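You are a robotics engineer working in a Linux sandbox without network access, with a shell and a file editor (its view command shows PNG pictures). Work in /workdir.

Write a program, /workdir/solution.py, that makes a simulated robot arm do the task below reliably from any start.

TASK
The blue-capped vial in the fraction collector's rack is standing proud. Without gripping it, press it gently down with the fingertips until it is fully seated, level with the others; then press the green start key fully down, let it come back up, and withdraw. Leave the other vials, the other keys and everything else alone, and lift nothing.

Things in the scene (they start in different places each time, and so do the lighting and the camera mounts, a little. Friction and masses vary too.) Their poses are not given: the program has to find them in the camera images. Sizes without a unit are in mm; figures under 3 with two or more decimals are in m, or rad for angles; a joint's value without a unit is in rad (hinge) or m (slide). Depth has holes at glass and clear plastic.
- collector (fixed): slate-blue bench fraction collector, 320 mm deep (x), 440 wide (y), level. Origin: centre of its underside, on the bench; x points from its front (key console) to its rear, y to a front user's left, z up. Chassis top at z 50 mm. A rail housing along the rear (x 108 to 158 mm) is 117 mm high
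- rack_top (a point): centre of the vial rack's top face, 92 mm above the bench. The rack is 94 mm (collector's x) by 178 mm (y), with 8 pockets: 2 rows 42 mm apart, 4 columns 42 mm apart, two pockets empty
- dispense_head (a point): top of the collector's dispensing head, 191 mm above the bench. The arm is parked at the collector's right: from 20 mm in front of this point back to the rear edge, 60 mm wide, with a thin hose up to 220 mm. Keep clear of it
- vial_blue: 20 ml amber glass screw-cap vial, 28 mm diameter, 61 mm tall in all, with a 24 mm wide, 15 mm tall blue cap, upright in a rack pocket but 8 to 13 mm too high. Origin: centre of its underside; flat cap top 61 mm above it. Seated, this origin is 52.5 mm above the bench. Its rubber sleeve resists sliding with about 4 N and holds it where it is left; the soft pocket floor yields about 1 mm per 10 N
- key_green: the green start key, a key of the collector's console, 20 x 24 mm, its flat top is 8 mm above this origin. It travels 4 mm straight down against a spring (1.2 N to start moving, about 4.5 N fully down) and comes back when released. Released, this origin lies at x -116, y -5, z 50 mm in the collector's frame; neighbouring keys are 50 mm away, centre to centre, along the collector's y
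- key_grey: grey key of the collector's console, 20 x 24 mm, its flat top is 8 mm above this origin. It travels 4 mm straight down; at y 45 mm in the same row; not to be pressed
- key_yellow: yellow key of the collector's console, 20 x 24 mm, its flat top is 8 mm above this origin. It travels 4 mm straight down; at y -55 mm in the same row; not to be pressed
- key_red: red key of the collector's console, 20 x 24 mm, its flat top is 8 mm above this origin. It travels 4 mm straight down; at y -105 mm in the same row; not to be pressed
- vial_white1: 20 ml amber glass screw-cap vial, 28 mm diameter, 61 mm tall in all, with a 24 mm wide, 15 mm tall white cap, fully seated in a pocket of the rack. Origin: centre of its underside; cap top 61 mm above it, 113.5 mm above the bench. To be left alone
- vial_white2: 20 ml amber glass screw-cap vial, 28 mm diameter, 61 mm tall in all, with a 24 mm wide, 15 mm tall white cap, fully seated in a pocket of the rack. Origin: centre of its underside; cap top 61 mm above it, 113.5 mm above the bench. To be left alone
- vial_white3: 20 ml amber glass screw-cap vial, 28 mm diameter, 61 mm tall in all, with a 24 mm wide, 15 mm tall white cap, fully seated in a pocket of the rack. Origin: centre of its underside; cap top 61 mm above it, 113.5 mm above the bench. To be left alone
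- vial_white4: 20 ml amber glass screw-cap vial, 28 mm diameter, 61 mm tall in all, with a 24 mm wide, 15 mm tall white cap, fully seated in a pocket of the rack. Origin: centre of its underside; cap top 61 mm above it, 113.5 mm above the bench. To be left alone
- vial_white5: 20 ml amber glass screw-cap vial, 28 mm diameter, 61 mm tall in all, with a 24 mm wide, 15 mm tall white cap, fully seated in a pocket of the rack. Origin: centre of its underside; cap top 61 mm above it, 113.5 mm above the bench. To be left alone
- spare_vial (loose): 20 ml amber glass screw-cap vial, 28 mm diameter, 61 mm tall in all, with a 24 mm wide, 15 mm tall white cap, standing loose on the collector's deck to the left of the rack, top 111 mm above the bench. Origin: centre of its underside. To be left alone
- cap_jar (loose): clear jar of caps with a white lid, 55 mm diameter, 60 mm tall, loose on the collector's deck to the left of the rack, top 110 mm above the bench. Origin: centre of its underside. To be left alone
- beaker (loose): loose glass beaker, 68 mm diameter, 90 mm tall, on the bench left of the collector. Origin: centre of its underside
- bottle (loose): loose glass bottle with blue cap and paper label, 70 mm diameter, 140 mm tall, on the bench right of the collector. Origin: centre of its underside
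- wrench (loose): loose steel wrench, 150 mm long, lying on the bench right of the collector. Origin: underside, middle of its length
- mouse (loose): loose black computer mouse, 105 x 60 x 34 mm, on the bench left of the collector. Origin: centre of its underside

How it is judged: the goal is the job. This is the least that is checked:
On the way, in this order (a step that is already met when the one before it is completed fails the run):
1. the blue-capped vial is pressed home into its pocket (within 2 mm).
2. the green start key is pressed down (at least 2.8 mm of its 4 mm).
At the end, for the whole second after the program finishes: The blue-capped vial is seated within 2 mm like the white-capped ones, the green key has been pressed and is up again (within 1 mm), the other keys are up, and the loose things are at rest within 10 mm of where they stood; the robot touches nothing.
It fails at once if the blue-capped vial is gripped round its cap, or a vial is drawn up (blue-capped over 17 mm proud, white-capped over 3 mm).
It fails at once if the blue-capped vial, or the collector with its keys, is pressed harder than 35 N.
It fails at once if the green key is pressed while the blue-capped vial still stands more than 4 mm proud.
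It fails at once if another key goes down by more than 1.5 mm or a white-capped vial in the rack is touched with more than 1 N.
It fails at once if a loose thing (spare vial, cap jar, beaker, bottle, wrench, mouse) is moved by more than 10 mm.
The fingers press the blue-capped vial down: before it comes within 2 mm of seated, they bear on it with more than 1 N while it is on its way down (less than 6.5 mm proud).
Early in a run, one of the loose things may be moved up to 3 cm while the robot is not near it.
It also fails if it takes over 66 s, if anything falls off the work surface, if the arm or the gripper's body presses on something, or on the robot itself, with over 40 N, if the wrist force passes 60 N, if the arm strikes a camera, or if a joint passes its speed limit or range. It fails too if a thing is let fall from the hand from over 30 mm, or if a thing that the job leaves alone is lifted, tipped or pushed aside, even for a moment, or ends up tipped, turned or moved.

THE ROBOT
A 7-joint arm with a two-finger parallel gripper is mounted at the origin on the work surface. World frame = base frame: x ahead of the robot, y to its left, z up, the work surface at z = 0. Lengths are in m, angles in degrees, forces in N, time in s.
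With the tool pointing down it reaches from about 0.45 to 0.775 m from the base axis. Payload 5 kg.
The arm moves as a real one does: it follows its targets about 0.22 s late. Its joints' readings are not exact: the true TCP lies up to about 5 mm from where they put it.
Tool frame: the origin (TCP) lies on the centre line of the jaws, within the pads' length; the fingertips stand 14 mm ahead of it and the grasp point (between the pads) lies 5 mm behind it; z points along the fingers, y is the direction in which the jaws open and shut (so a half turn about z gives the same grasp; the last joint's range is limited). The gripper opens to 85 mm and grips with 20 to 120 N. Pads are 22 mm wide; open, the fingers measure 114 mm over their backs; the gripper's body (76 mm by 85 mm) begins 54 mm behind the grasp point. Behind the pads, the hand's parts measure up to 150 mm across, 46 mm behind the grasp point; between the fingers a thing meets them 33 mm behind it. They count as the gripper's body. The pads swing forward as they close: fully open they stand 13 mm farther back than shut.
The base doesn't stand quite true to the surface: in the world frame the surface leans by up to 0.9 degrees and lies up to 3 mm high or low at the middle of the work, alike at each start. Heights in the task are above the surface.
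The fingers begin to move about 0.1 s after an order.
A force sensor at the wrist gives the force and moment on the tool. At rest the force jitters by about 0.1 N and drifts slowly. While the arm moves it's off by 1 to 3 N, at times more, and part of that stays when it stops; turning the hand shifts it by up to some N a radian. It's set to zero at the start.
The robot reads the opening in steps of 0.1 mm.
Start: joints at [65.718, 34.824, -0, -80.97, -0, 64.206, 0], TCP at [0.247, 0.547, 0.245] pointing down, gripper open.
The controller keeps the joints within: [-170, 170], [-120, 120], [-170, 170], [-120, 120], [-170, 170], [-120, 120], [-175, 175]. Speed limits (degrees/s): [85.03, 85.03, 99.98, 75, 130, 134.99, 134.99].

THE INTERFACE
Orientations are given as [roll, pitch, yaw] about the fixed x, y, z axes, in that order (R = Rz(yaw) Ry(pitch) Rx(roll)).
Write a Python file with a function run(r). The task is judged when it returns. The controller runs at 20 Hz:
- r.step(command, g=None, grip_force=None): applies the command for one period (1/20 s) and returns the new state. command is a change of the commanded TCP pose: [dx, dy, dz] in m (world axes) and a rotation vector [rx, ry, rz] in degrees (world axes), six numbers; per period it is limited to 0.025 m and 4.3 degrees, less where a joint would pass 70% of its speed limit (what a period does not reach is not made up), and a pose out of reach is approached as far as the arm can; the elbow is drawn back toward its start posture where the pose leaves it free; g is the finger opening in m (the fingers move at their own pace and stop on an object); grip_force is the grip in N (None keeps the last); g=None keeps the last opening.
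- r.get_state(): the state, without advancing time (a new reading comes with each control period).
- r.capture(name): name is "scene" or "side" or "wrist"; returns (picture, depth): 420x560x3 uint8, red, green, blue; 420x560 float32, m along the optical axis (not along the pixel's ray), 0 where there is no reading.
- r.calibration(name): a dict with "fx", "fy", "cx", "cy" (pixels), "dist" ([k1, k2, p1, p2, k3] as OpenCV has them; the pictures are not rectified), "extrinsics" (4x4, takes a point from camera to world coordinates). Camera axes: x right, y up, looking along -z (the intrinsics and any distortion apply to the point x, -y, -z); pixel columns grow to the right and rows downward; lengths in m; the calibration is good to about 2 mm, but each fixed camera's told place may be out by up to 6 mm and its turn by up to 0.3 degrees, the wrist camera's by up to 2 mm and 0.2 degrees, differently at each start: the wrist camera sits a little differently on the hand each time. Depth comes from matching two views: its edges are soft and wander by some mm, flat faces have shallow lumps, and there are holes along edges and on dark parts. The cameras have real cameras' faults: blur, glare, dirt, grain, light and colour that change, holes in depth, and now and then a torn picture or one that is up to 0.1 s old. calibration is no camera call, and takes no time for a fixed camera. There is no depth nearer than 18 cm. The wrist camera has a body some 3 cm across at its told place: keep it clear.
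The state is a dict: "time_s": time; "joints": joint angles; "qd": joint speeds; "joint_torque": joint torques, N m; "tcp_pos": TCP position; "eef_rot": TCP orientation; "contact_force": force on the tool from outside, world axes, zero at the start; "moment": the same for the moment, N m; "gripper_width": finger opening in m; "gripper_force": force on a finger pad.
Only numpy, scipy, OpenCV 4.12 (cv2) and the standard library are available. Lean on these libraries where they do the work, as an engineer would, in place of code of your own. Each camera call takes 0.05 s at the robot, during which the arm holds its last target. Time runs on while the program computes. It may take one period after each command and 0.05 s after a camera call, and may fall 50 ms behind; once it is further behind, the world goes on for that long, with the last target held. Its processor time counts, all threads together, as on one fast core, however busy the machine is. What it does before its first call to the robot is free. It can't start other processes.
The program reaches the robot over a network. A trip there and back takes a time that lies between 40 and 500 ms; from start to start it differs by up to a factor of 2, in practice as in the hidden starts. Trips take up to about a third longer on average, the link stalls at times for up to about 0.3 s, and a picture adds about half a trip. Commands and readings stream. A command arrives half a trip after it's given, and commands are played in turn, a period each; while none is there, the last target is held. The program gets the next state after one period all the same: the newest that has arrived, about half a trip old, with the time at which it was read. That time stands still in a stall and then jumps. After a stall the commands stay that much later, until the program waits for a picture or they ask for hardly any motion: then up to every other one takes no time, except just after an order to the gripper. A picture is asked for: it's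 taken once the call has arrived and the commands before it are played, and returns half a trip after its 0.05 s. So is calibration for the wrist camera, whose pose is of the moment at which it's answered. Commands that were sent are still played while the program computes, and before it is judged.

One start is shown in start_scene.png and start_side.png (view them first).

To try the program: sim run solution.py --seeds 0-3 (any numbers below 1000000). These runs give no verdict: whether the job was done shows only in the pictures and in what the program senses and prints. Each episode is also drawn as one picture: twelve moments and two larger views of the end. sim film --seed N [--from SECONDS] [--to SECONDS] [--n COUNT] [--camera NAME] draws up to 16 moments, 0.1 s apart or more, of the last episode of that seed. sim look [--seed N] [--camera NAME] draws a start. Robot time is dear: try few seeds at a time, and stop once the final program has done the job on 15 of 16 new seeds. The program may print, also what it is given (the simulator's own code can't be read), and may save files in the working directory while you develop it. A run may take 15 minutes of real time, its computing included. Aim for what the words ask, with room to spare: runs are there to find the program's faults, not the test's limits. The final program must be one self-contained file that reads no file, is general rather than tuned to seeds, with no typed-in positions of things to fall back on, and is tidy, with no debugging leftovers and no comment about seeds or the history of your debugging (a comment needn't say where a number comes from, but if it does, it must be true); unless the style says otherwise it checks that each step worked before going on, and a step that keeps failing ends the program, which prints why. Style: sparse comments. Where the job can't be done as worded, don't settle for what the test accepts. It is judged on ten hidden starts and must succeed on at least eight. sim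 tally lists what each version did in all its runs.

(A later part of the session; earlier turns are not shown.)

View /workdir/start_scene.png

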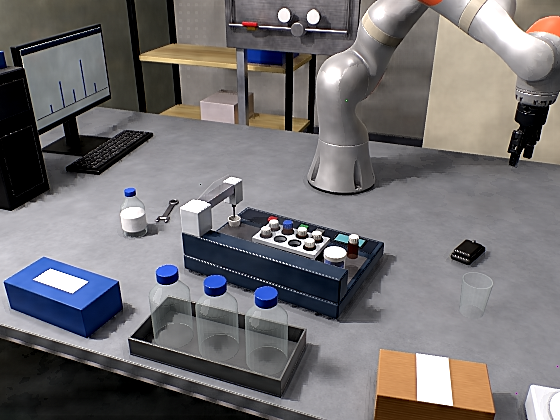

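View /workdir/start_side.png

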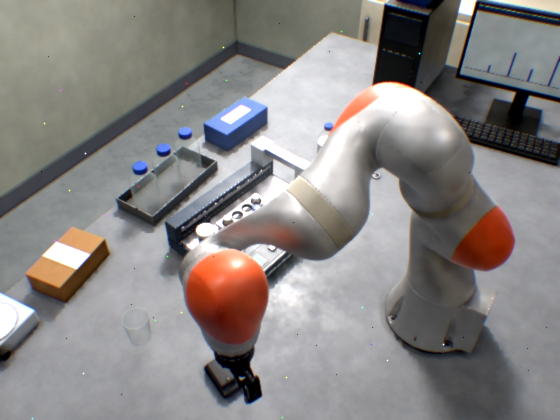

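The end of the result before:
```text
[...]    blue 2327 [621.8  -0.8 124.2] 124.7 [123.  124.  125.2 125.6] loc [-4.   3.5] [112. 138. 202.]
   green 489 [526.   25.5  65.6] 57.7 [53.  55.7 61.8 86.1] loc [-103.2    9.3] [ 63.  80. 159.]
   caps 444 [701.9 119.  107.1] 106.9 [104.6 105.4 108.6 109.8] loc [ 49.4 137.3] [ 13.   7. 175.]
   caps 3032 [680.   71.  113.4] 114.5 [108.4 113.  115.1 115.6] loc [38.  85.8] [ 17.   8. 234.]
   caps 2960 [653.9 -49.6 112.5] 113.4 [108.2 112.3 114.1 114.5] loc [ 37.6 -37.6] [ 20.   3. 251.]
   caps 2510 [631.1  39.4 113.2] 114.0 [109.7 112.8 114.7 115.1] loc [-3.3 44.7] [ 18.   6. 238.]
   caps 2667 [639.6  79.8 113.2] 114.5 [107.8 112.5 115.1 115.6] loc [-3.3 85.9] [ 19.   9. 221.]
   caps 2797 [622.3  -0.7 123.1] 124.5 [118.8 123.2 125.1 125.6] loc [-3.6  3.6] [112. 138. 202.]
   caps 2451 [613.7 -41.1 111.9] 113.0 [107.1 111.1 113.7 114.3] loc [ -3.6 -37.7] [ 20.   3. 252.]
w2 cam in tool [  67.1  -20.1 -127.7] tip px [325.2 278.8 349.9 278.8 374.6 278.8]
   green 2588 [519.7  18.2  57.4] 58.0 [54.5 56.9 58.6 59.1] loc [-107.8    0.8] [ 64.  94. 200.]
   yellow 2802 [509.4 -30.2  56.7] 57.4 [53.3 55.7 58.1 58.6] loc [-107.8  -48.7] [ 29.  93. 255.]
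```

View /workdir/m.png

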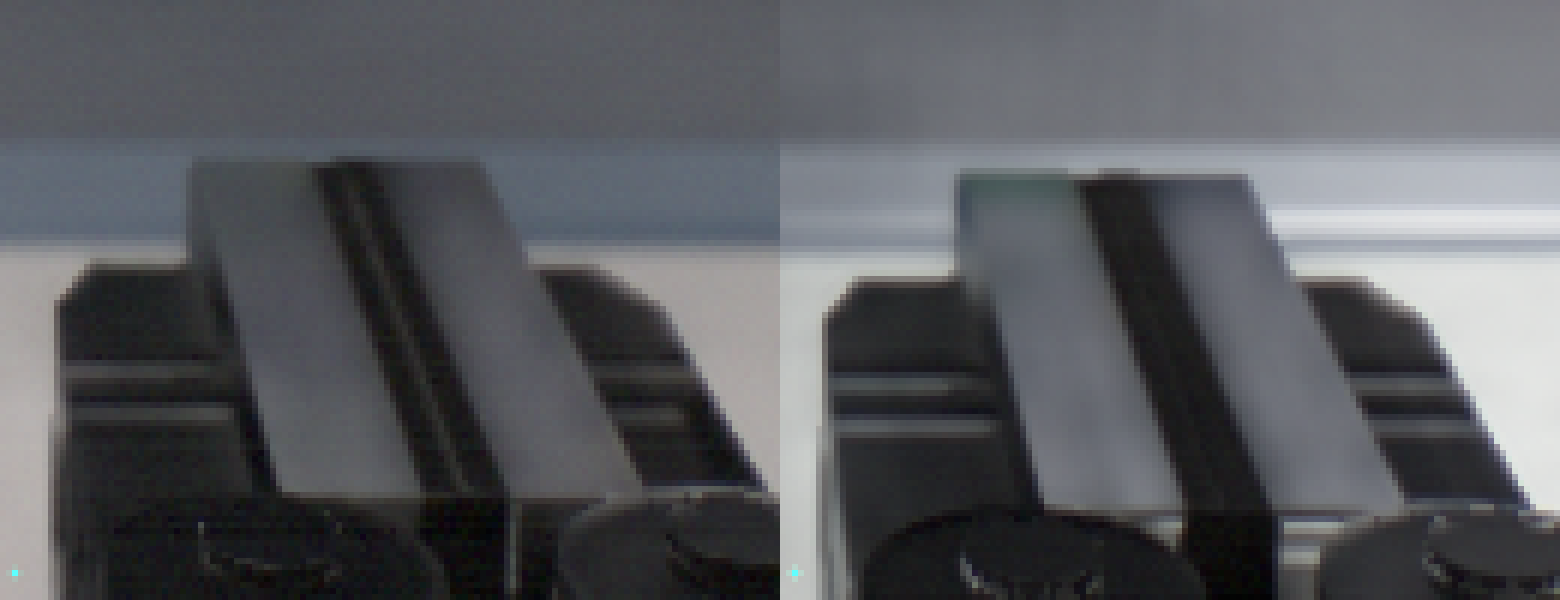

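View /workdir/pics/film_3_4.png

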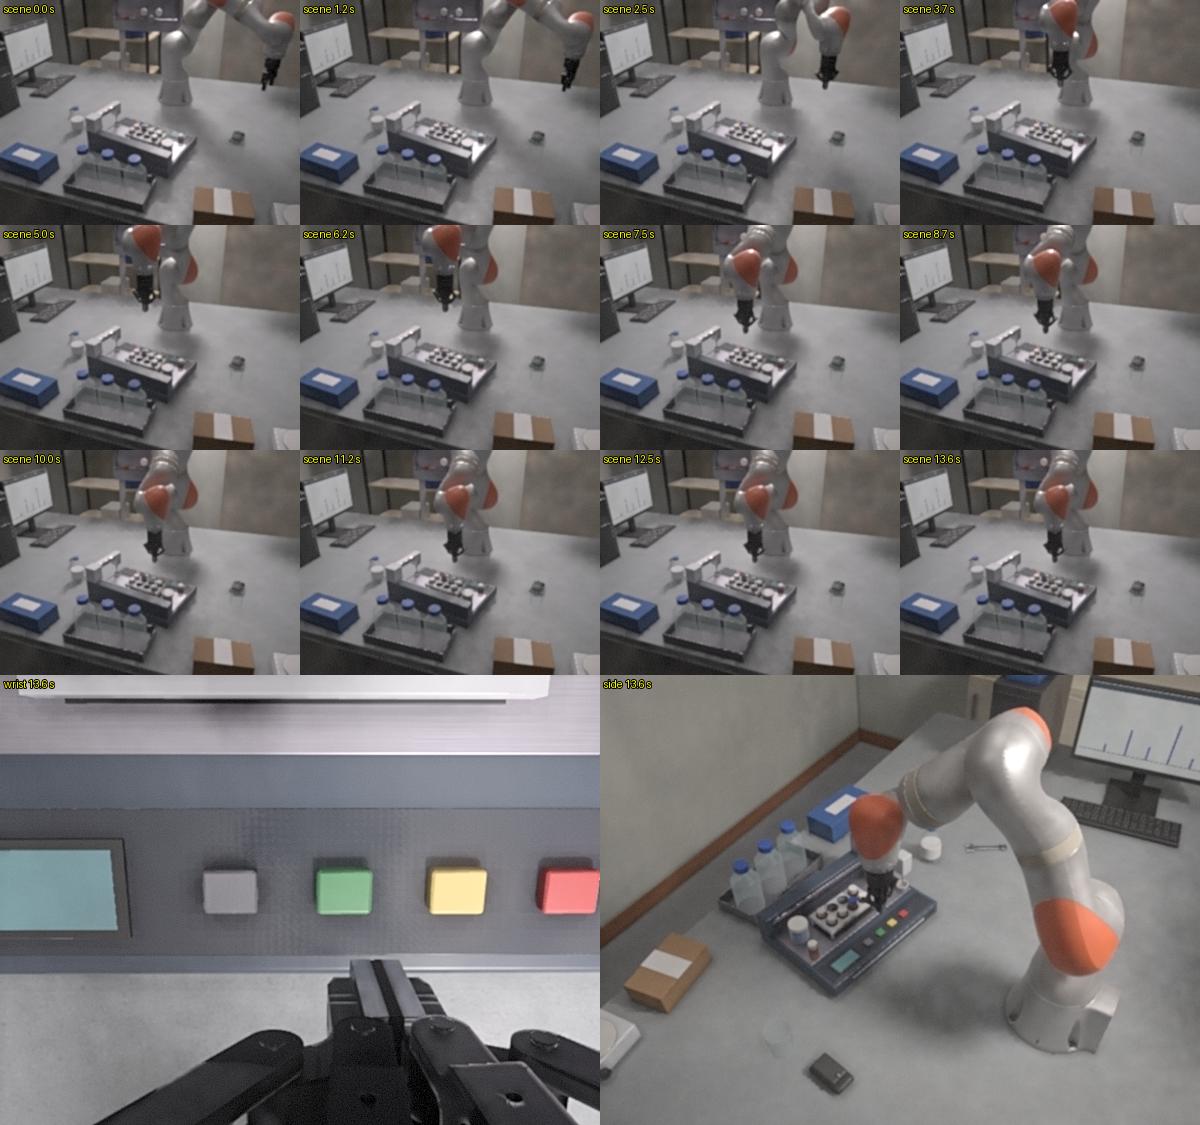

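```bash
cd /workdir; cat > solution.py <<'E'
"""Seat the blue-capped vial with shut fingertips, then press the green start key."""
import cv2
import numpy as np
from scipy import ndimage
from scipy.spatial.transform import Rotation

cv2.setNumThreads(1)

DT = 0.05
TIP = 0.014                     # fingertips ahead of the TCP
RACK_Z, CAP_Z, KEY_Z = 0.092, 0.1135, 0.058
CAP_AREA, KEY_AREA = np.pi * 0.012 ** 2, 0.020 * 0.024
KEY_XY, KEY_TRAVEL = np.array([-0.116, -0.005]), 0.004
SURVEY_Z, VIAL_LOOK_Z, KEY_LOOK_Z = 0.33, 0.22, 0.17
STANDOFF = 0.007
HEIGHT_DOUBT = 0.003            # of a height seen by the wrist camera
FIRM_N, ABORT_N = 9.0, 20.0
LEVEL = 0.001
TRIES = 3


class Failure(Exception):
    pass


def retry(action):
    for _ in range(TRIES - 1):
        try:
            return action()
        except Failure as why:
            print(f"trying again: {why}")
    return action()


def rot2(degrees):
    return Rotation.from_euler("z", degrees, degrees=True).as_matrix()[:2, :2]


def heights_over_plane(xyz, region, z, bands):
    """Heights over the plane that lies at about z within the region."""
    design = np.concatenate([xyz[..., :2], np.ones_like(xyz[..., :1])], axis=-1)
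    height = xyz[..., 2] - z
    for band in bands:
        near = region & (np.abs(height) < band)
        if near.sum() < 500:
            raise Failure(f"no flat face seen at z = {z} m")
        height = xyz[..., 2] - design @ np.linalg.lstsq(design[near], xyz[near, 2], rcond=None)[0]
    return height


class View:
    """A picture with a world point for each pixel (NaN where there is no depth)."""

    def __init__(self, r, camera):
        rgb, depth = r.capture(camera)
        cal = r.calibration(camera)
        matrix = np.array([[cal["fx"], 0, cal["cx"]], [0, cal["fy"], cal["cy"]], [0, 0, 1]])
        pixels = np.dstack(np.indices(depth.shape)[::-1]).reshape(-1, 1, 2).astype(np.float32)
        xy = cv2.undistortPoints(pixels, matrix, np.asarray(cal["dist"], float))
        xy = xy.reshape(*depth.shape, 2)
        pose = np.asarray(cal["extrinsics"])
        self.eye = pose[:3, 3]
        self.rays = np.dstack([xy[..., 0], -xy[..., 1], -np.ones_like(depth)]) @ pose[:3, :3].T
        self.xyz = self.eye + self.rays * np.where(depth > 0, depth, np.nan)[..., None]
        self.rgb = cv2.medianBlur(rgb, 5).astype(np.float32)

    def at_height(self, z, mask=...):
        rays = self.rays[mask]
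        return self.eye[:2] + rays[..., :2] * (z - self.eye[2]) / rays[..., 2:]

    def within(self, centre, radius):
        return np.linalg.norm(self.xyz[..., :2] - centre[:2], axis=-1) < radius

    def coloured_top(self, name, channel, region, z_range, area):
        """Centre of the flat top, of about this height and area, where one channel dominates."""
        z = self.xyz[..., 2]
        tint = self.rgb[..., channel] - np.maximum(self.rgb[..., channel - 1], self.rgb[..., channel - 2])
        ranked = np.sort(tint[region & (z > z_range[0]) & (z < z_range[1])])
        if len(ranked) < 200 or ranked[-200] < 12:
            raise Failure(f"{name} not seen")
        labels, _ = ndimage.label(region & (tint > ranked[-200] / 2))
        sizes = np.bincount(labels.ravel())[1:]
        for label in 1 + np.argsort(-sizes)[:4]:
            blob = ndimage.binary_fill_holes(labels == label)
            core = ndimage.binary_erosion(blob, iterations=6) & np.isfinite(z)
            if core.sum() < 30:
                continue
            top = np.median(z[core])
            face = self.at_height(top, blob & ~(z < top - 0.004))
            m = cv2.moments(cv2.convexHull(np.float32(face * 1000)))
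            if z_range[0] < top < z_range[1] and 0.65 < m["m00"] / 1e6 / area < 1.6:
                return np.array([m["m10"] / m["m00"] / 1000, m["m01"] / m["m00"] / 1000, top])
        raise Failure(f"nothing has the size and height of the {name}")


class Collector:
    """The collector's pose, from matching its outline and rail to a map of heights."""

    def __init__(self, view):
        cell, half = 0.01, 28
        xs, ys = np.arange(0.1, 1.15, cell), np.arange(-0.7, 0.7, cell)
        x, y = view.xyz[..., 0], view.xyz[..., 1]
        points = view.xyz[(x > xs[0]) & (x < xs[-1]) & (y > ys[0]) & (y < ys[-1])]
        height = heights_over_plane(points, True, 0.0, (0.04, 0.02, 0.01))
        layers = np.dstack([np.histogram2d(*points[np.abs(height - z) < 0.014, :2].T, (xs, ys))[0] > 0
                            for z in (0.0, 0.050, 0.117)]).astype(np.float32)
        grid = np.dstack(np.mgrid[-half:half + 1, -half:half + 1]) * cell
        fits = []
        for yaw in range(-90, 91, 3):
            x, y = np.moveaxis(grid @ rot2(yaw), -1, 0)
            body = (np.abs(x) < 0.16) & (np.abs(y) < 0.22)
            rail = body & (x > 0.108)
            model = np.dstack([-1 * body, body & ~rail, 3 * rail]).astype(np.float32)
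            _, score, _, (j, i) = cv2.minMaxLoc(cv2.matchTemplate(layers, model, cv2.TM_CCORR))
            fits.append((score, yaw, xs[i + half], ys[j + half]))
        score, self.yaw, *corner = max(fits)
        if score < 500:
            raise Failure("collector not seen")
        self.centre = np.array(corner) + cell / 2

    def to_world(self, xy):
        return self.centre + rot2(self.yaw) @ xy

    def find_cap(self, view):
        local = (view.at_height(CAP_Z) - self.centre) @ rot2(self.yaw)
        deck = (np.abs(local[..., 0]) < 0.1) & (np.abs(local[..., 1]) < 0.18)
        return view.coloured_top("blue cap", 2, deck, (CAP_Z - 0.012, CAP_Z + 0.027), CAP_AREA)

    def find_key(self, view):
        near = np.linalg.norm(view.at_height(KEY_Z) - self.to_world(KEY_XY), axis=-1) < 0.055
        return view.coloured_top("green key", 1, near, (KEY_Z - 0.014, KEY_Z + 0.012), KEY_AREA)


def cap_proud(view, cap):
    """How far the blue cap stands above the white caps around it."""
    height = heights_over_plane(view.xyz, view.within(cap, 0.08), RACK_Z, (0.012, 0.004, 0.002))
    others = view.within(cap, 0.052) & ~view.within(cap, 0.034)
    others &= np.abs(height - (CAP_Z - RACK_Z)) < 0.004
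    own = view.within(cap, 0.008)
    if min(others.sum(), own.sum()) < 100:
        raise Failure("too little depth on the caps")
    return np.median(height[own]) - np.median(height[others])


class Arm:
    def __init__(self, r):
        self.r = r
        self.state = r.get_state()
        self.target = np.array(self.state["tcp_pos"])
        self.rot = Rotation.from_euler("xyz", self.state["eef_rot"], degrees=True)

    def step(self, shift=(0, 0, 0), turn=(0, 0, 0)):
        self.state = self.r.step([*shift, *turn])
        self.target = self.target + shift
        self.rot = Rotation.from_rotvec(turn, degrees=True) * self.rot

    def shut_fingers(self):
        self.state = self.r.step([0] * 6, g=0.0, grip_force=40)

    def move(self, xy, z, yaw, speed=0.12):
        shift = np.array([*xy, z]) - self.target
        down = Rotation.from_euler("xyz", [180, 0, yaw], degrees=True)
        turn = (down * self.rot.inv()).as_rotvec(degrees=True)
        seconds = max(np.linalg.norm(shift) / speed, np.linalg.norm(turn) / 35, 0.5)
        rising = shift[2] > 0.99 * np.linalg.norm(shift)
        for share in np.diff(np.sin(np.linspace(0, np.pi / 2, round(seconds / DT) + 1)) ** 2):
            self.step(shift * share, turn * share)
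            if not rising and np.linalg.norm(self.state["contact_force"]) > ABORT_N:
                raise Failure("the hand met something on its way")

    def settle(self):
        for _ in range(60):
            self.step()
            if np.linalg.norm(self.state["tcp_pos"] - self.target) < 0.0002:
                return
        raise Failure("the arm did not reach its target")

    def mean_force(self):
        forces = []
        for _ in range(6):
            self.step()
            forces.append(self.state["contact_force"])
        return np.mean(forces, axis=0)

    def press(self, top, travel, yaw):
        """Push a face down to its stop; returns how far below `top` that was, and the force."""
        if self.state["gripper_width"] > 0.002:
            raise Failure("the fingers are not shut")
        touch = top[2] + TIP
        stop = touch - travel
        self.move(top[:2], touch + STANDOFF, yaw, speed=0.08)
        self.settle()
        zero = self.mean_force()
        for _ in range(round(18 / DT)):
            force, z = self.state["contact_force"] - zero, self.state["tcp_pos"][2]
            if np.linalg.norm(force[:2]) > ABORT_N:
                raise Failure("the fingers are pushed sideways")
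            if z < stop - 2 * HEIGHT_DOUBT:
                break
            if force[2] > FIRM_N:
                held = (self.mean_force() - zero)[2]
                if held > FIRM_N:
                    return touch - self.state["tcp_pos"][2], held
                continue
            # Near the stop the target leads the last reading only a little,
            # which bounds the force however late that reading is.
            goal = min(stop + HEIGHT_DOUBT, z - 0.0004)
            self.step((0, 0, np.clip(goal - self.target[2], -0.006 * DT, 0)))
        raise Failure("no firm stop was felt")


def look(arm, xy, z, yaw):
    arm.move(xy, z, yaw)
    arm.settle()
    return View(arm.r, "wrist")


def confirmed(point, expected, name):
    if np.linalg.norm((point - expected)[:2]) > 0.005:
        raise Failure(f"two views of the {name} disagree")
    return point


def survey(arm, collector):
    view = View(arm.r, "wrist")
    return collector.find_cap(view), collector.find_key(view)


def seat_vial(arm, collector, rough):
    def measure():
        view = look(arm, rough[:2], VIAL_LOOK_Z, collector.yaw)
        top = confirmed(collector.find_cap(view), rough, "blue cap")
        return top, cap_proud(view, top)

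    cap, proud = retry(measure)
    print(f"vial stands {proud * 1000:.1f} mm proud")
    for _ in range(TRIES):
        depth, force = arm.press(cap, proud, collector.yaw)
        arm.move(cap[:2], cap[2] + TIP + STANDOFF, collector.yaw)
        cap, proud = retry(measure)
        print(f"vial pressed {depth * 1000:.1f} mm to {force:.1f} N, now {proud * 1000:.1f} mm proud")
        if proud < LEVEL:
            return
    raise Failure("the vial will not seat")


def press_key(arm, collector, rough):
    def measure():
        view = look(arm, rough[:2], KEY_LOOK_Z, collector.yaw)
        return confirmed(collector.find_key(view), rough, "green key")

    def check_released():
        sunk = key[2] - measure()[2]
        if sunk > LEVEL:
            raise Failure(f"the green key stays {sunk * 1000:.1f} mm down")
        print(f"key is up again, within {abs(sunk) * 1000:.1f} mm")

    key = retry(measure)
    depth, force = arm.press(key, KEY_TRAVEL, collector.yaw)
    print(f"key pressed {depth * 1000:.1f} mm to {force:.1f} N")
    arm.move(key[:2], key[2] + TIP + STANDOFF, collector.yaw)
    retry(check_released)


def run(r):
    arm = Arm(r)
    try:
        arm.shut_fingers()
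        collector = retry(lambda: Collector(View(r, "scene")))
        arm.move(collector.to_world(KEY_XY / 3), SURVEY_Z, collector.yaw, speed=0.2)
        arm.settle()
        cap, key = retry(lambda: survey(arm, collector))
        seat_vial(arm, collector, cap)
        press_key(arm, collector, key)
        print("done")
    except Failure as why:
        print(f"stopped: {why}")
    arm.move(arm.target[:2], SURVEY_Z, arm.state["eef_rot"][2])
E
cat > wrap.py <<'E'

import pickle,time
_run=run
class Spy:
    def __init__(s,r): s.r=r; s.log=[]; s.pics=[]; s.cmd=np.array(r.get_state()['tcp_pos'])
    def get_state(s): return s.r.get_state()
    def step(s,c,**k):
        st=s.r.step(c,**k); s.cmd=s.cmd+c[:3]; s.log.append([st['time_s'],*s.cmd,*st['tcp_pos'],*st['contact_force'],*st['moment'],st['gripper_width'],st['gripper_force']]); return st
    def capture(s,n): s.last=s.r.capture(n); return s.last
    def calibration(s,n):
        c=s.r.calibration(n); s.pics.append((n,*s.last,c)); return c
def run(r):
    s=Spy(r)
    try: _run(s)
    finally:
        f='data/run_%d.pkl'%(int(s.pics[0][1].sum())%100000); print(f)
        pickle.dump((np.array(s.log),s.pics),open(f,'wb'))
E
cat > off.py <<'E'
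import pickle,glob,time; from solution import *
class R:
    def __init__(s,x): s.x=x
    def capture(s,n): return s.x[:2]
    def calibration(s,n): return s.x[2]
V=lambda x:View(R(x),'')
if __name__=='__main__':
  for f in glob.glob('data/look*'):
    d=pickle.load(open(f,'rb')); t=time.time(); c=Collector(V(d['scene'])); print(c.centre,c.yaw,time.time()-t)
    for n in ['w0','w1']:
        t=time.time(); v=V(d[n]); p=c.find_cap(v); print(p,cap_proud(v,p),time.time()-t)
    for n in ['w0','w2']: print(c.find_key(V(d[n])))
E
python3 off.py
```

```text
[ 0.615 -0.005] -12 0.1859424114227295
[ 0.6224324  -0.00070438  0.12477133] 0.010989156221492172 0.07730793952941895
[ 0.62174668 -0.00101596  0.12490226] 0.011136998152862898 0.08145976066589355
[0.51999223 0.01709983 0.05830011]
[0.51973432 0.01797438 0.05841863]
[0.605 0.055] -6 0.15904831886291504
[0.60736731 0.01610367 0.1221603 ] 0.008079657871998311 0.06733131408691406
[0.60721172 0.01596236 0.12222491] 0.008085895776160618 0.07697868347167969
[0.50864152 0.06476831 0.05847396]
[0.50828319 0.06553031 0.05909157]
```

```bash
cd /workdir; cat solution.py wrap.py > dev.py; sim run dev.py --seeds 1
cat > tr.py <<'E'
import pickle,sys,numpy as np
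L,_=pickle.load(open(sys.argv[1],'rb'))
for i,l in enumerate(L):
    if l[3]<0.15 and i%int(sys.argv[2])==0: print('%d t%.2f cmd %.2f z %.2f  F %.1f %.1f %.2f w %.1f g %.1f'%(i,l[0],l[3]*1e3,l[6]*1e3,*l[7:10],l[13]*1e3,l[14]))
E
python3 tr.py $(ls -t data/run*|head -1) 2
```

```text
seed 1: ran (45.49 s, 0.52 s of it while the program computed)
  peaks (forces smoothed over 0.04 s; joint_speed as a share of its limit): {'wrist_N': 15.25, 'joint_speed': 0.47}
  printed:
    vial stands 9.6 mm proud
    vial pressed 8.0 mm to 9.3 N, now 0.9 mm proud
    key pressed 3.6 mm to 10.8 N
    key is up again, within 0.1 mm
    done
    data/run_84299.pkl
seed 1 drawn, picture: /workdir/pics/film_4_1.png
1 run
136 t10.28 cmd 147.83 z 216.02  F -0.4 -0.5 0.82 w 0.0 g 0.0
138 t10.38 cmd 145.82 z 210.51  F -0.3 -0.1 0.79 w 0.0 g 0.0
140 t10.47 cmd 145.82 z 202.19  F -0.1 -0.1 0.38 w 0.0 g 0.0
142 t10.57 cmd 145.82 z 191.83  F -0.5 0.0 -0.22 w 0.0 g 0.0
144 t10.69 cmd 145.82 z 178.64  F -0.7 -0.5 -0.11 w 0.0 g 0.0
146 t10.78 cmd 145.82 z 169.50  F -1.0 0.5 -0.10 w 0.0 g 0.0
148 t10.88 cmd 145.82 z 159.92  F -0.6 0.1 -0.34 w 0.0 g 0.0
150 t11.01 cmd 145.82 z 151.17  F -0.7 -0.1 -0.70 w 0.0 g 0.0
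152 t11.11 cmd 145.82 z 148.03  F -0.6 0.1 -0.35 w 0.0 g 0.0
154 t11.18 cmd 145.82 z 146.93  F -0.5 -0.0 -0.09 w 0.0 g 0.0
156 t11.28 cmd 145.82 z 146.26  F -0.5 -0.2 -0.02 w 0.0 g 0.0
158 t11.41 cmd 145.82 z 145.96  F -0.4 -0.2 -0.20 w 0.0 g 0.0
160 t11.50 cmd 145.82 z 145.88  F -0.5 -0.2 -0.01 w 0.0 g 0.0
162 t11.60 cmd 145.82 z 145.85  F -0.5 -0.1 0.11 w 0.0 g 0.0
164 t11.68 cmd 145.82 z 145.83  F -0.3 -0.3 0.08 w 0.0 g 0.0
166 t11.78 cmd 145.22 z 145.83  F -0.4 -0.1 0.01 w 0.0 g 0.0
168 t11.90 cmd 144.62 z 145.82  F -0.5 -0.1 0.03 w 0.0 g 0.0
170 t11.98 cmd 144.02 z 145.82  F -0.4 -0.3 -0.11 w 0.0 g 0.0
172 t12.03 cmd 143.42 z 145.82  F -0.3 -0.3 0.01 w 0.0 g 0.0
174 t12.13 cmd 142.82 z 145.82  F -0.6 -0.3 -0.06 w 0.0 g 0.0
176 t12.28 cmd 142.22 z 145.82  F -0.4 -0.2 0.02 w 0.0 g 0.0
178 t12.38 cmd 141.62 z 145.71  F -0.4 -0.3 -0.03 w 0.0 g 0.0
180 t12.48 cmd 141.02 z 145.36  F -0.7 -0.2 0.29 w 0.0 g 0.0
182 t12.58 cmd 140.42 z 144.86  F -0.5 0.1 0.15 w 0.0 g 0.0
184 t12.68 cmd 139.82 z 144.30  F -0.6 0.0 0.42 w 0.0 g 0.0
186 t12.78 cmd 139.22 z 143.76  F -0.8 0.1 0.36 w 0.0 g 0.0
188 t12.90 cmd 138.62 z 143.02  F -0.3 0.2 0.19 w 0.0 g 0.0
190 t13.00 cmd 138.02 z 142.47  F -0.5 -0.3 0.28 w 0.0 g 0.0
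192 t13.07 cmd 137.42 z 142.05  F -0.6 0.2 0.29 w 0.0 g 0.0
194 t13.18 cmd 136.82 z 141.49  F -0.7 0.0 0.20 w 0.0 g 0.0
196 t13.32 cmd 136.22 z 140.70  F -0.5 0.2 0.28 w 0.0 g 0.0
198 t13.39 cmd 135.62 z 140.26  F -0.5 0.1 0.17 w 0.0 g 0.0
200 t13.49 cmd 135.02 z 139.67  F -0.6 0.1 0.31 w 0.0 g 0.0
202 t13.60 cmd 134.42 z 139.14  F -1.2 0.0 3.92 w 0.0 g 1.8
204 t13.70 cmd 133.82 z 138.56  F -1.3 0.2 3.54 w 0.0 g 1.8
206 t13.79 cmd 133.22 z 138.01  F -1.0 0.3 3.47 w 0.0 g 1.8
208 t13.89 cmd 132.62 z 137.41  F -1.1 0.2 3.40 w 0.0 g 1.8
210 t13.97 cmd 132.18 z 136.97  F -1.4 0.4 3.44 w 0.0 g 1.8
212 t14.07 cmd 132.18 z 136.37  F -1.3 0.3 3.82 w 0.0 g 1.8
214 t14.17 cmd 132.18 z 135.76  F -1.1 0.3 3.97 w 0.0 g 1.8
216 t14.24 cmd 132.18 z 135.31  F -1.1 0.6 3.86 w 0.0 g 1.8
218 t14.33 cmd 132.18 z 134.76  F -1.3 0.2 3.76 w 0.0 g 1.8
220 t14.52 cmd 132.18 z 133.67  F -1.5 0.6 3.56 w 0.0 g 1.8
222 t14.62 cmd 132.18 z 133.07  F -1.2 0.7 3.49 w 0.0 g 1.8
224 t14.72 cmd 132.18 z 132.65  F -1.2 0.5 3.66 w 0.0 g 1.8
226 t14.81 cmd 132.13 z 132.47  F -1.1 0.5 3.49 w 0.0 g 1.8
228 t14.91 cmd 132.01 z 132.38  F -1.2 0.6 3.69 w 0.0 g 1.8
230 t14.94 cmd 131.96 z 132.36  F -1.3 0.7 3.62 w 0.0 g 1.8
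232 t14.97 cmd 131.96 z 132.35  F -1.1 0.6 3.74 w 0.0 g 1.8
234 t15.07 cmd 131.94 z 132.34  F -1.1 0.7 3.60 w 0.0 g 1.8
236 t15.28 cmd 131.92 z 132.32  F -1.2 0.4 3.52 w 0.0 g 1.8
238 t15.37 cmd 131.92 z 132.31  F -1.2 0.4 3.78 w 0.0 g 1.8
240 t15.51 cmd 131.88 z 132.21  F -1.2 0.7 3.71 w 0.0 g 1.8
242 t15.61 cmd 131.80 z 132.16  F -1.1 0.6 3.63 w 0.0 g 1.8
244 t15.68 cmd 131.75 z 132.13  F -1.2 0.5 3.73 w 0.0 g 1.8
246 t15.78 cmd 131.72 z 132.12  F -1.1 0.5 3.47 w 0.0 g 1.8
248 t15.88 cmd 131.71 z 132.10  F -1.2 0.3 3.55 w 0.0 g 1.8
250 t15.97 cmd 131.69 z 132.08  F -1.2 0.5 3.56 w 0.0 g 1.8
252 t16.12 cmd 131.65 z 132.03  F -1.3 0.5 3.46 w 0.0 g 1.8
254 t16.16 cmd 131.60 z 132.00  F -1.3 0.5 3.52 w 0.0 g 1.8
256 t16.24 cmd 131.58 z 131.95  F -1.4 0.5 3.76 w 0.0 g 1.8
258 t16.39 cmd 131.53 z 131.89  F -1.4 0.6 3.56 w 0.0 g 1.8
260 t16.49 cmd 131.48 z 131.87  F -1.4 0.5 3.83 w 0.0 g 1.8
262 t16.57 cmd 131.46 z 131.85  F -1.1 0.3 3.64 w 0.0 g 1.8
264 t16.68 cmd 131.44 z 131.83  F -1.4 0.2 3.56 w 0.0 g 1.8
266 t16.77 cmd 131.40 z 131.79  F -1.2 -0.0 3.59 w 0.0 g 1.8
268 t16.88 cmd 131.37 z 131.75  F -1.3 -0.2 3.55 w 0.0 g 1.8
270 t16.98 cmd 131.33 z 131.71  F -1.3 -0.1 3.71 w 0.0 g 1.8
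272 t17.09 cmd 131.28 z 131.66  F -1.4 -0.1 3.65 w 0.0 g 1.8
274 t17.19 cmd 131.24 z 131.63  F -1.4 0.1 3.59 w 0.0 g 1.8
276 t17.31 cmd 131.21 z 131.60  F -1.3 0.1 3.61 w 0.0 g 1.8
278 t17.39 cmd 131.18 z 131.57  F -1.2 -0.1 3.63 w 0.0 g 1.8
280 t17.49 cmd 131.16 z 131.54  F -1.2 -0.0 3.71 w 0.0 g 1.8
282 t17.58 cmd 131.14 z 131.51  F -1.1 -0.0 3.69 w 0.0 g 1.8
284 t17.68 cmd 131.10 z 131.47  F -1.5 0.0 3.57 w 0.0 g 1.8
286 t17.80 cmd 131.04 z 131.43  F -1.5 0.1 3.64 w 0.0 g 1.8
288 t17.91 cmd 131.01 z 131.40  F -1.2 0.1 3.79 w 0.0 g 1.8
290 t18.01 cmd 130.98 z 131.37  F -1.3 0.2 3.72 w 0.0 g 1.8
292 t18.07 cmd 130.95 z 131.34  F -1.3 0.2 3.81 w 0.0 g 1.8
294 t18.15 cmd 130.93 z 131.31  F -1.3 0.1 3.60 w 0.0 g 1.8
296 t18.27 cmd 130.90 z 131.27  F -1.2 0.0 3.70 w 0.0 g 1.8
298 t18.37 cmd 130.85 z 131.23  F -1.2 -0.0 3.97 w 0.0 g 1.8
300 t18.51 cmd 130.80 z 131.18  F -1.4 -0.1 3.78 w 0.0 g 1.8
302 t18.61 cmd 130.77 z 131.15  F -1.3 0.1 3.62 w 0.0 g 1.8
304 t18.71 cmd 130.74 z 131.12  F -1.3 -0.1 3.75 w 0.0 g 1.8
306 t18.81 cmd 130.70 z 131.09  F -1.2 -0.0 3.71 w 0.0 g 1.8
308 t18.91 cmd 130.67 z 131.05  F -1.2 -0.1 3.71 w 0.0 g 1.8
310 t19.01 cmd 130.63 z 131.01  F -1.3 -0.2 3.82 w 0.0 g 1.8
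312 t19.11 cmd 130.60 z 130.98  F -1.4 -0.2 3.73 w 0.0 g 1.8
314 t19.21 cmd 130.55 z 130.95  F -1.4 -0.1 4.19 w 0.0 g 2.1
316 t19.29 cmd 130.54 z 130.93  F -1.4 -0.1 4.65 w 0.0 g 2.3
318 t19.39 cmd 130.53 z 130.92  F -1.5 -0.1 5.17 w 0.0 g 2.6
320 t19.47 cmd 130.52 z 130.91  F -1.7 -0.3 5.70 w 0.0 g 2.7
322 t19.57 cmd 130.51 z 130.90  F -1.7 -0.2 6.16 w 0.0 g 3.0
324 t19.69 cmd 130.50 z 130.89  F -1.9 -0.3 6.89 w 0.0 g 3.3
326 t19.79 cmd 130.48 z 130.87  F -2.0 -0.1 7.20 w 0.0 g 3.6
328 t19.92 cmd 130.47 z 130.86  F -2.2 -0.2 8.20 w 0.0 g 4.0
330 t20.01 cmd 130.45 z 130.85  F -2.3 -0.0 8.44 w 0.0 g 4.2
332 t20.11 cmd 130.45 z 130.85  F -2.3 -0.2 8.75 w 0.0 g 4.3
334 t20.20 cmd 130.44 z 130.84  F -2.4 -0.1 9.02 w 0.0 g 4.4
336 t20.30 cmd 130.44 z 130.84  F -2.5 -0.2 8.85 w 0.0 g 4.5
338 t20.32 cmd 130.44 z 130.84  F -2.5 -0.1 9.16 w 0.0 g 4.5
340 t20.38 cmd 130.44 z 130.84  F -2.3 -0.2 9.35 w 0.0 g 4.5
342 t20.48 cmd 130.44 z 130.83  F -2.6 -0.2 9.43 w 0.0 g 4.7
344 t20.68 cmd 130.82 z 130.82  F -2.6 -0.2 10.09 w 0.0 g 4.9
346 t20.78 cmd 133.61 z 130.82  F -2.7 -0.4 10.12 w 0.0 g 5.0
348 t20.91 cmd 138.13 z 130.82  F -2.8 -0.3 10.19 w 0.0 g 5.0
350 t21.01 cmd 142.65 z 130.82  F -2.8 -0.3 10.14 w 0.0 g 5.0
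352 t21.12 cmd 145.45 z 130.82  F -2.7 -0.3 10.16 w 0.0 g 5.0
354 t21.19 cmd 147.09 z 130.83  F -2.6 -0.2 9.69 w 0.0 g 4.7
440 t28.03 cmd 144.05 z 170.00  F -0.4 -0.2 -0.08 w 0.0 g 0.0
442 t28.13 cmd 131.93 z 170.00  F -0.4 -0.2 -0.15 w 0.0 g 0.0
444 t28.25 cmd 119.29 z 169.43  F -0.5 -0.3 0.25 w 0.0 g 0.0
446 t28.32 cmd 107.17 z 168.11  F -0.2 -0.3 0.54 w 0.0 g 0.0
448 t28.39 cmd 96.54 z 165.29  F -0.2 -0.6 0.77 w 0.0 g 0.0
450 t28.49 cmd 88.27 z 159.15  F 0.1 -0.2 1.04 w 0.0 g 0.0
452 t28.56 cmd 83.02 z 153.57  F -0.4 -0.5 0.56 w 0.0 g 0.0
454 t28.66 cmd 81.22 z 143.94  F -0.5 -0.2 -0.25 w 0.0 g 0.0
456 t28.81 cmd 81.22 z 129.04  F 0.0 0.2 0.47 w 0.0 g 0.0
458 t28.91 cmd 81.22 z 117.79  F -0.4 -0.3 0.09 w 0.0 g 0.0
460 t29.01 cmd 81.22 z 106.74  F 0.0 0.4 0.14 w 0.0 g 0.0
462 t29.05 cmd 81.22 z 102.48  F 0.0 0.2 -0.59 w 0.0 g 0.0
464 t29.15 cmd 81.22 z 93.61  F -0.4 0.1 -0.51 w 0.0 g 0.0
466 t29.32 cmd 81.22 z 84.68  F -0.9 -0.2 -0.35 w 0.0 g 0.0
468 t29.43 cmd 81.22 z 82.42  F -0.5 0.1 -0.16 w 0.0 g 0.0
470 t29.53 cmd 81.22 z 81.70  F -0.3 0.0 0.08 w 0.0 g 0.0
472 t29.62 cmd 81.22 z 81.44  F -0.5 -0.1 0.23 w 0.0 g 0.0
474 t29.71 cmd 81.22 z 81.31  F -0.4 -0.0 0.36 w 0.0 g 0.0
476 t29.78 cmd 81.22 z 81.27  F -0.4 -0.0 0.21 w 0.0 g 0.0
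478 t29.95 cmd 81.22 z 81.23  F -0.4 0.0 0.04 w 0.0 g 0.0
480 t30.05 cmd 80.92 z 81.22  F -0.6 -0.1 0.29 w 0.0 g 0.0
482 t30.12 cmd 80.32 z 81.22  F -0.4 -0.0 0.30 w 0.0 g 0.0
484 t30.23 cmd 79.72 z 81.22  F -0.4 -0.2 0.22 w 0.0 g 0.0
486 t30.28 cmd 79.12 z 81.22  F -0.5 -0.2 0.19 w 0.0 g 0.0
488 t30.38 cmd 78.52 z 81.22  F -0.5 -0.1 0.29 w 0.0 g 0.0
490 t30.52 cmd 77.92 z 81.22  F -0.5 -0.1 0.19 w 0.0 g 0.0
492 t30.57 cmd 77.32 z 81.16  F -0.3 -0.1 0.17 w 0.0 g 0.0
494 t30.67 cmd 76.72 z 80.89  F -0.5 0.1 0.14 w 0.0 g 0.0
496 t30.82 cmd 76.12 z 80.12  F -0.4 0.1 0.02 w 0.0 g 0.0
498 t30.93 cmd 75.52 z 79.55  F -0.3 -0.1 -0.05 w 0.0 g 0.0
500 t31.01 cmd 74.92 z 79.06  F -0.4 -0.1 0.12 w 0.0 g 0.0
502 t31.15 cmd 74.32 z 78.22  F -0.6 0.2 -0.04 w 0.0 g 0.0
504 t31.25 cmd 73.72 z 77.63  F -0.5 0.1 0.13 w 0.0 g 0.0
506 t31.32 cmd 73.22 z 77.23  F -0.6 0.0 0.25 w 0.0 g 0.0
508 t31.42 cmd 73.22 z 76.66  F -0.4 -0.2 0.41 w 0.0 g 0.0
510 t31.55 cmd 73.22 z 75.87  F -0.6 -0.3 0.23 w 0.0 g 0.0
512 t31.65 cmd 73.22 z 75.27  F -0.9 -0.0 0.33 w 0.0 g 0.0
514 t31.75 cmd 73.22 z 74.68  F -1.0 -0.1 1.37 w 0.0 g 0.6
516 t31.79 cmd 73.22 z 74.44  F -1.1 -0.0 1.67 w 0.0 g 0.7
518 t31.81 cmd 73.22 z 74.35  F -1.2 0.1 1.51 w 0.0 g 0.8
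520 t31.91 cmd 73.22 z 73.81  F -1.1 0.4 1.95 w 0.0 g 1.0
522 t32.14 cmd 73.22 z 73.34  F -1.1 0.2 2.30 w 0.0 g 1.2
524 t32.21 cmd 72.92 z 73.30  F -1.3 0.2 2.48 w 0.0 g 1.2
526 t32.31 cmd 72.89 z 73.28  F -1.3 0.3 2.55 w 0.0 g 1.2
528 t32.45 cmd 72.87 z 73.27  F -1.3 0.2 2.36 w 0.0 g 1.2
530 t32.49 cmd 72.87 z 73.27  F -1.4 0.4 2.45 w 0.0 g 1.2
532 t32.58 cmd 72.87 z 73.27  F -1.4 0.3 2.62 w 0.0 g 1.2
534 t32.73 cmd 72.87 z 73.25  F -1.4 0.2 2.50 w 0.0 g 1.2
536 t32.83 cmd 72.80 z 73.13  F -1.2 0.2 2.64 w 0.0 g 1.2
538 t32.92 cmd 72.68 z 73.03  F -1.2 0.2 2.68 w 0.0 g 1.3
540 t33.01 cmd 72.59 z 72.97  F -1.4 0.3 2.63 w 0.0 g 1.3
542 t33.08 cmd 72.56 z 72.95  F -1.4 0.3 2.74 w 0.0 g 1.3
544 t33.17 cmd 72.53 z 72.93  F -1.4 0.1 2.87 w 0.0 g 1.3
546 t33.33 cmd 72.52 z 72.92  F -1.3 0.2 2.83 w 0.0 g 1.3
548 t33.44 cmd 72.52 z 72.91  F -1.4 0.3 2.74 w 0.0 g 1.3
550 t33.53 cmd 72.47 z 72.83  F -1.6 0.3 2.72 w 0.0 g 1.4
552 t33.56 cmd 72.43 z 72.81  F -1.6 0.3 2.89 w 0.0 g 1.4
554 t33.66 cmd 72.36 z 72.72  F -1.4 0.3 2.92 w 0.0 g 1.4
556 t33.83 cmd 72.25 z 72.63  F -1.4 0.3 2.84 w 0.0 g 1.4
558 t33.95 cmd 72.21 z 72.60  F -1.5 0.1 3.04 w 0.0 g 1.4
560 t34.05 cmd 72.18 z 72.57  F -1.5 0.1 3.00 w 0.0 g 1.5
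562 t34.14 cmd 72.16 z 72.54  F -1.4 0.1 3.14 w 0.0 g 1.5
564 t34.24 cmd 72.12 z 72.50  F -1.6 0.2 3.20 w 0.0 g 1.5
566 t34.34 cmd 72.08 z 72.45  F -1.6 0.2 3.12 w 0.0 g 1.5
568 t34.42 cmd 72.01 z 72.39  F -1.5 0.1 3.07 w 0.0 g 1.5
570 t34.52 cmd 71.95 z 72.33  F -1.6 0.1 3.28 w 0.0 g 1.5
572 t34.58 cmd 71.90 z 72.30  F -1.6 0.2 3.46 w 0.0 g 1.6
574 t34.61 cmd 71.90 z 72.29  F -1.5 0.1 3.37 w 0.0 g 1.6
576 t34.71 cmd 71.87 z 72.24  F -1.7 -0.0 3.31 w 0.0 g 1.6
578 t34.89 cmd 71.79 z 72.17  F -1.6 0.1 3.45 w 0.0 g 1.6
580 t35.03 cmd 71.73 z 72.11  F -1.6 0.1 3.46 w 0.0 g 1.6
582 t35.14 cmd 71.69 z 72.05  F -1.4 0.3 3.45 w 0.0 g 1.7
584 t35.24 cmd 71.63 z 72.01  F -1.6 0.3 3.60 w 0.0 g 1.7
586 t35.33 cmd 71.59 z 71.98  F -1.6 0.1 3.71 w 0.0 g 1.7
588 t35.43 cmd 71.57 z 71.95  F -1.7 0.2 3.76 w 0.0 g 1.7
590 t35.53 cmd 71.54 z 71.92  F -1.6 0.0 3.62 w 0.0 g 1.7
592 t35.62 cmd 71.49 z 71.88  F -1.6 0.3 3.68 w 0.0 g 1.7
594 t35.68 cmd 71.47 z 71.84  F -1.8 0.2 3.95 w 0.0 g 1.7
596 t35.78 cmd 71.41 z 71.77  F -1.6 -0.0 3.91 w 0.0 g 1.8
598 t35.93 cmd 71.32 z 71.70  F -1.6 0.3 3.92 w 0.0 g 1.8
600 t36.04 cmd 71.28 z 71.66  F -1.8 0.3 3.87 w 0.0 g 1.8
602 t36.13 cmd 71.24 z 71.63  F -1.7 0.3 4.10 w 0.0 g 1.8
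604 t36.17 cmd 71.23 z 71.62  F -1.6 0.2 3.91 w 0.0 g 1.8
606 t36.27 cmd 71.20 z 71.58  F -1.8 0.3 3.91 w 0.0 g 1.8
608 t36.44 cmd 71.14 z 71.51  F -1.9 0.2 4.07 w 0.0 g 1.9
610 t36.53 cmd 71.08 z 71.44  F -1.8 0.4 4.10 w 0.0 g 1.9
612 t36.63 cmd 71.01 z 71.38  F -1.9 0.3 4.12 w 0.0 g 1.9
614 t36.73 cmd 70.96 z 71.35  F -1.6 0.5 4.23 w 0.0 g 1.9
616 t36.83 cmd 70.93 z 71.32  F -1.7 0.3 4.16 w 0.0 g 1.9
618 t36.94 cmd 70.90 z 71.29  F -1.9 0.3 4.29 w 0.0 g 2.0
620 t37.01 cmd 70.87 z 71.26  F -1.8 0.2 4.32 w 0.0 g 2.0
622 t37.06 cmd 70.86 z 71.24  F -1.8 0.2 4.30 w 0.0 g 2.0
624 t37.16 cmd 70.81 z 71.18  F -1.9 0.2 4.44 w 0.0 g 2.0
626 t37.34 cmd 70.69 z 71.07  F -1.6 0.4 4.35 w 0.0 g 2.0
628 t37.44 cmd 70.65 z 71.03  F -1.7 0.4 4.27 w 0.0 g 2.1
630 t37.54 cmd 70.61 z 71.00  F -1.7 0.2 4.25 w 0.0 g 2.1
632 t37.64 cmd 70.58 z 70.97  F -1.5 0.2 4.26 w 0.0 g 2.1
634 t37.70 cmd 70.56 z 70.96  F -1.7 0.2 4.41 w 0.0 g 2.1
636 t37.71 cmd 70.56 z 70.95  F -1.8 0.3 4.30 w 0.0 g 2.1
638 t37.81 cmd 70.54 z 70.93  F -1.6 0.3 4.63 w 0.0 g 2.1
640 t38.05 cmd 70.50 z 70.80  F -1.9 0.4 6.65 w 0.0 g 3.2
642 t38.12 cmd 70.39 z 70.78  F -2.3 0.2 7.39 w 0.0 g 3.5
644 t38.22 cmd 70.37 z 70.76  F -2.6 0.3 7.81 w 0.0 g 3.8
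646 t38.35 cmd 70.35 z 70.74  F -2.6 0.2 8.82 w 0.0 g 4.3
648 t38.41 cmd 70.33 z 70.73  F -2.6 0.2 9.13 w 0.0 g 4.4
650 t38.51 cmd 70.33 z 70.72  F -2.7 0.1 9.34 w 0.0 g 4.6
652 t38.64 cmd 70.33 z 70.70  F -3.1 0.2 10.50 w 0.0 g 5.1
654 t38.74 cmd 70.33 z 70.66  F -3.5 0.1 12.21 w 0.0 g 6.0
656 t38.83 cmd 70.60 z 70.63  F -3.6 0.2 13.44 w 0.0 g 6.6
658 t38.92 cmd 72.58 z 70.61  F -3.9 0.2 13.97 w 0.0 g 6.9
660 t38.92 cmd 75.78 z 70.61  F -3.9 0.2 13.97 w 0.0 g 6.9
662 t38.92 cmd 78.98 z 70.61  F -3.9 0.2 13.97 w 0.0 g 6.9
664 t39.18 cmd 80.96 z 70.59  F -4.0 0.2 15.17 w 0.0 g 7.4
666 t39.31 cmd 82.19 z 70.59  F -4.0 0.2 15.08 w 0.0 g 7.4
668 t39.41 cmd 89.70 z 70.59  F -4.1 0.1 15.21 w 0.0 g 7.4
670 t39.53 cmd 103.42 z 70.68  F -3.6 0.1 11.48 w 0.0 g 5.7
672 t39.63 cmd 120.97 z 71.36  F -1.3 0.2 3.81 w 0.0 g 1.9
674 t39.73 cmd 139.33 z 73.25  F -1.3 0.5 2.20 w 0.0 g 1.2
```

```bash
cd /workdir; cat > an2.py <<'E'
from off import *; import sys
L,P=pickle.load(open(sys.argv[1],'rb'))
c=Collector(V(P[0][1:]))
for p in P[2:4]:
    v=V(p[1:]); cap=c.find_cap(v)
    h=heights_over_plane(v.xyz, v.within(cap, 0.08), RACK_Z, (0.012, 0.004, 0.002))
    m=ndimage.binary_erosion(ndimage.binary_fill_holes((h>.017)&(h<.04)),iterations=12)
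    l,n=ndimage.label(m)
    for i in range(1,n+1): print((np.nanmean(v.xyz[l==i],0)[:2]-cap[:2]).round(4),(l==i).sum(),round(np.nanmedian(h[l==i])*1e3,2))
    print()
cv2.imwrite('m.png',np.vstack([np.hstack([p[1][...,::-1] for p in P[i:i+3]]) for i in (0,3)]))
E
python3 an2.py data/run_84299.pkl; sim film --seed 1 --from 13 --to 40 --n 12 --camera wrist
```

View /workdir/m.png

```text
[0.0827 0.0226] 10462 25.2
[-0.0268  0.121 ] 734 21.31
[0.0012 0.0009] 961 29.95
[-0.0672  0.1125] 627 20.88
[-0.0583  0.0714] 542 21.08
[-0.0495  0.0314] 492 20.99

[0.0826 0.022 ] 10412 25.26
[-0.0269  0.1211] 722 21.14
[0.0002 0.0004] 629 21.23
[-0.0674  0.1121] 622 20.93
[-0.0583  0.0715] 499 21.08
[-0.0492  0.0312] 443 21.02

picture: /workdir/pics/part_0_1.png
```

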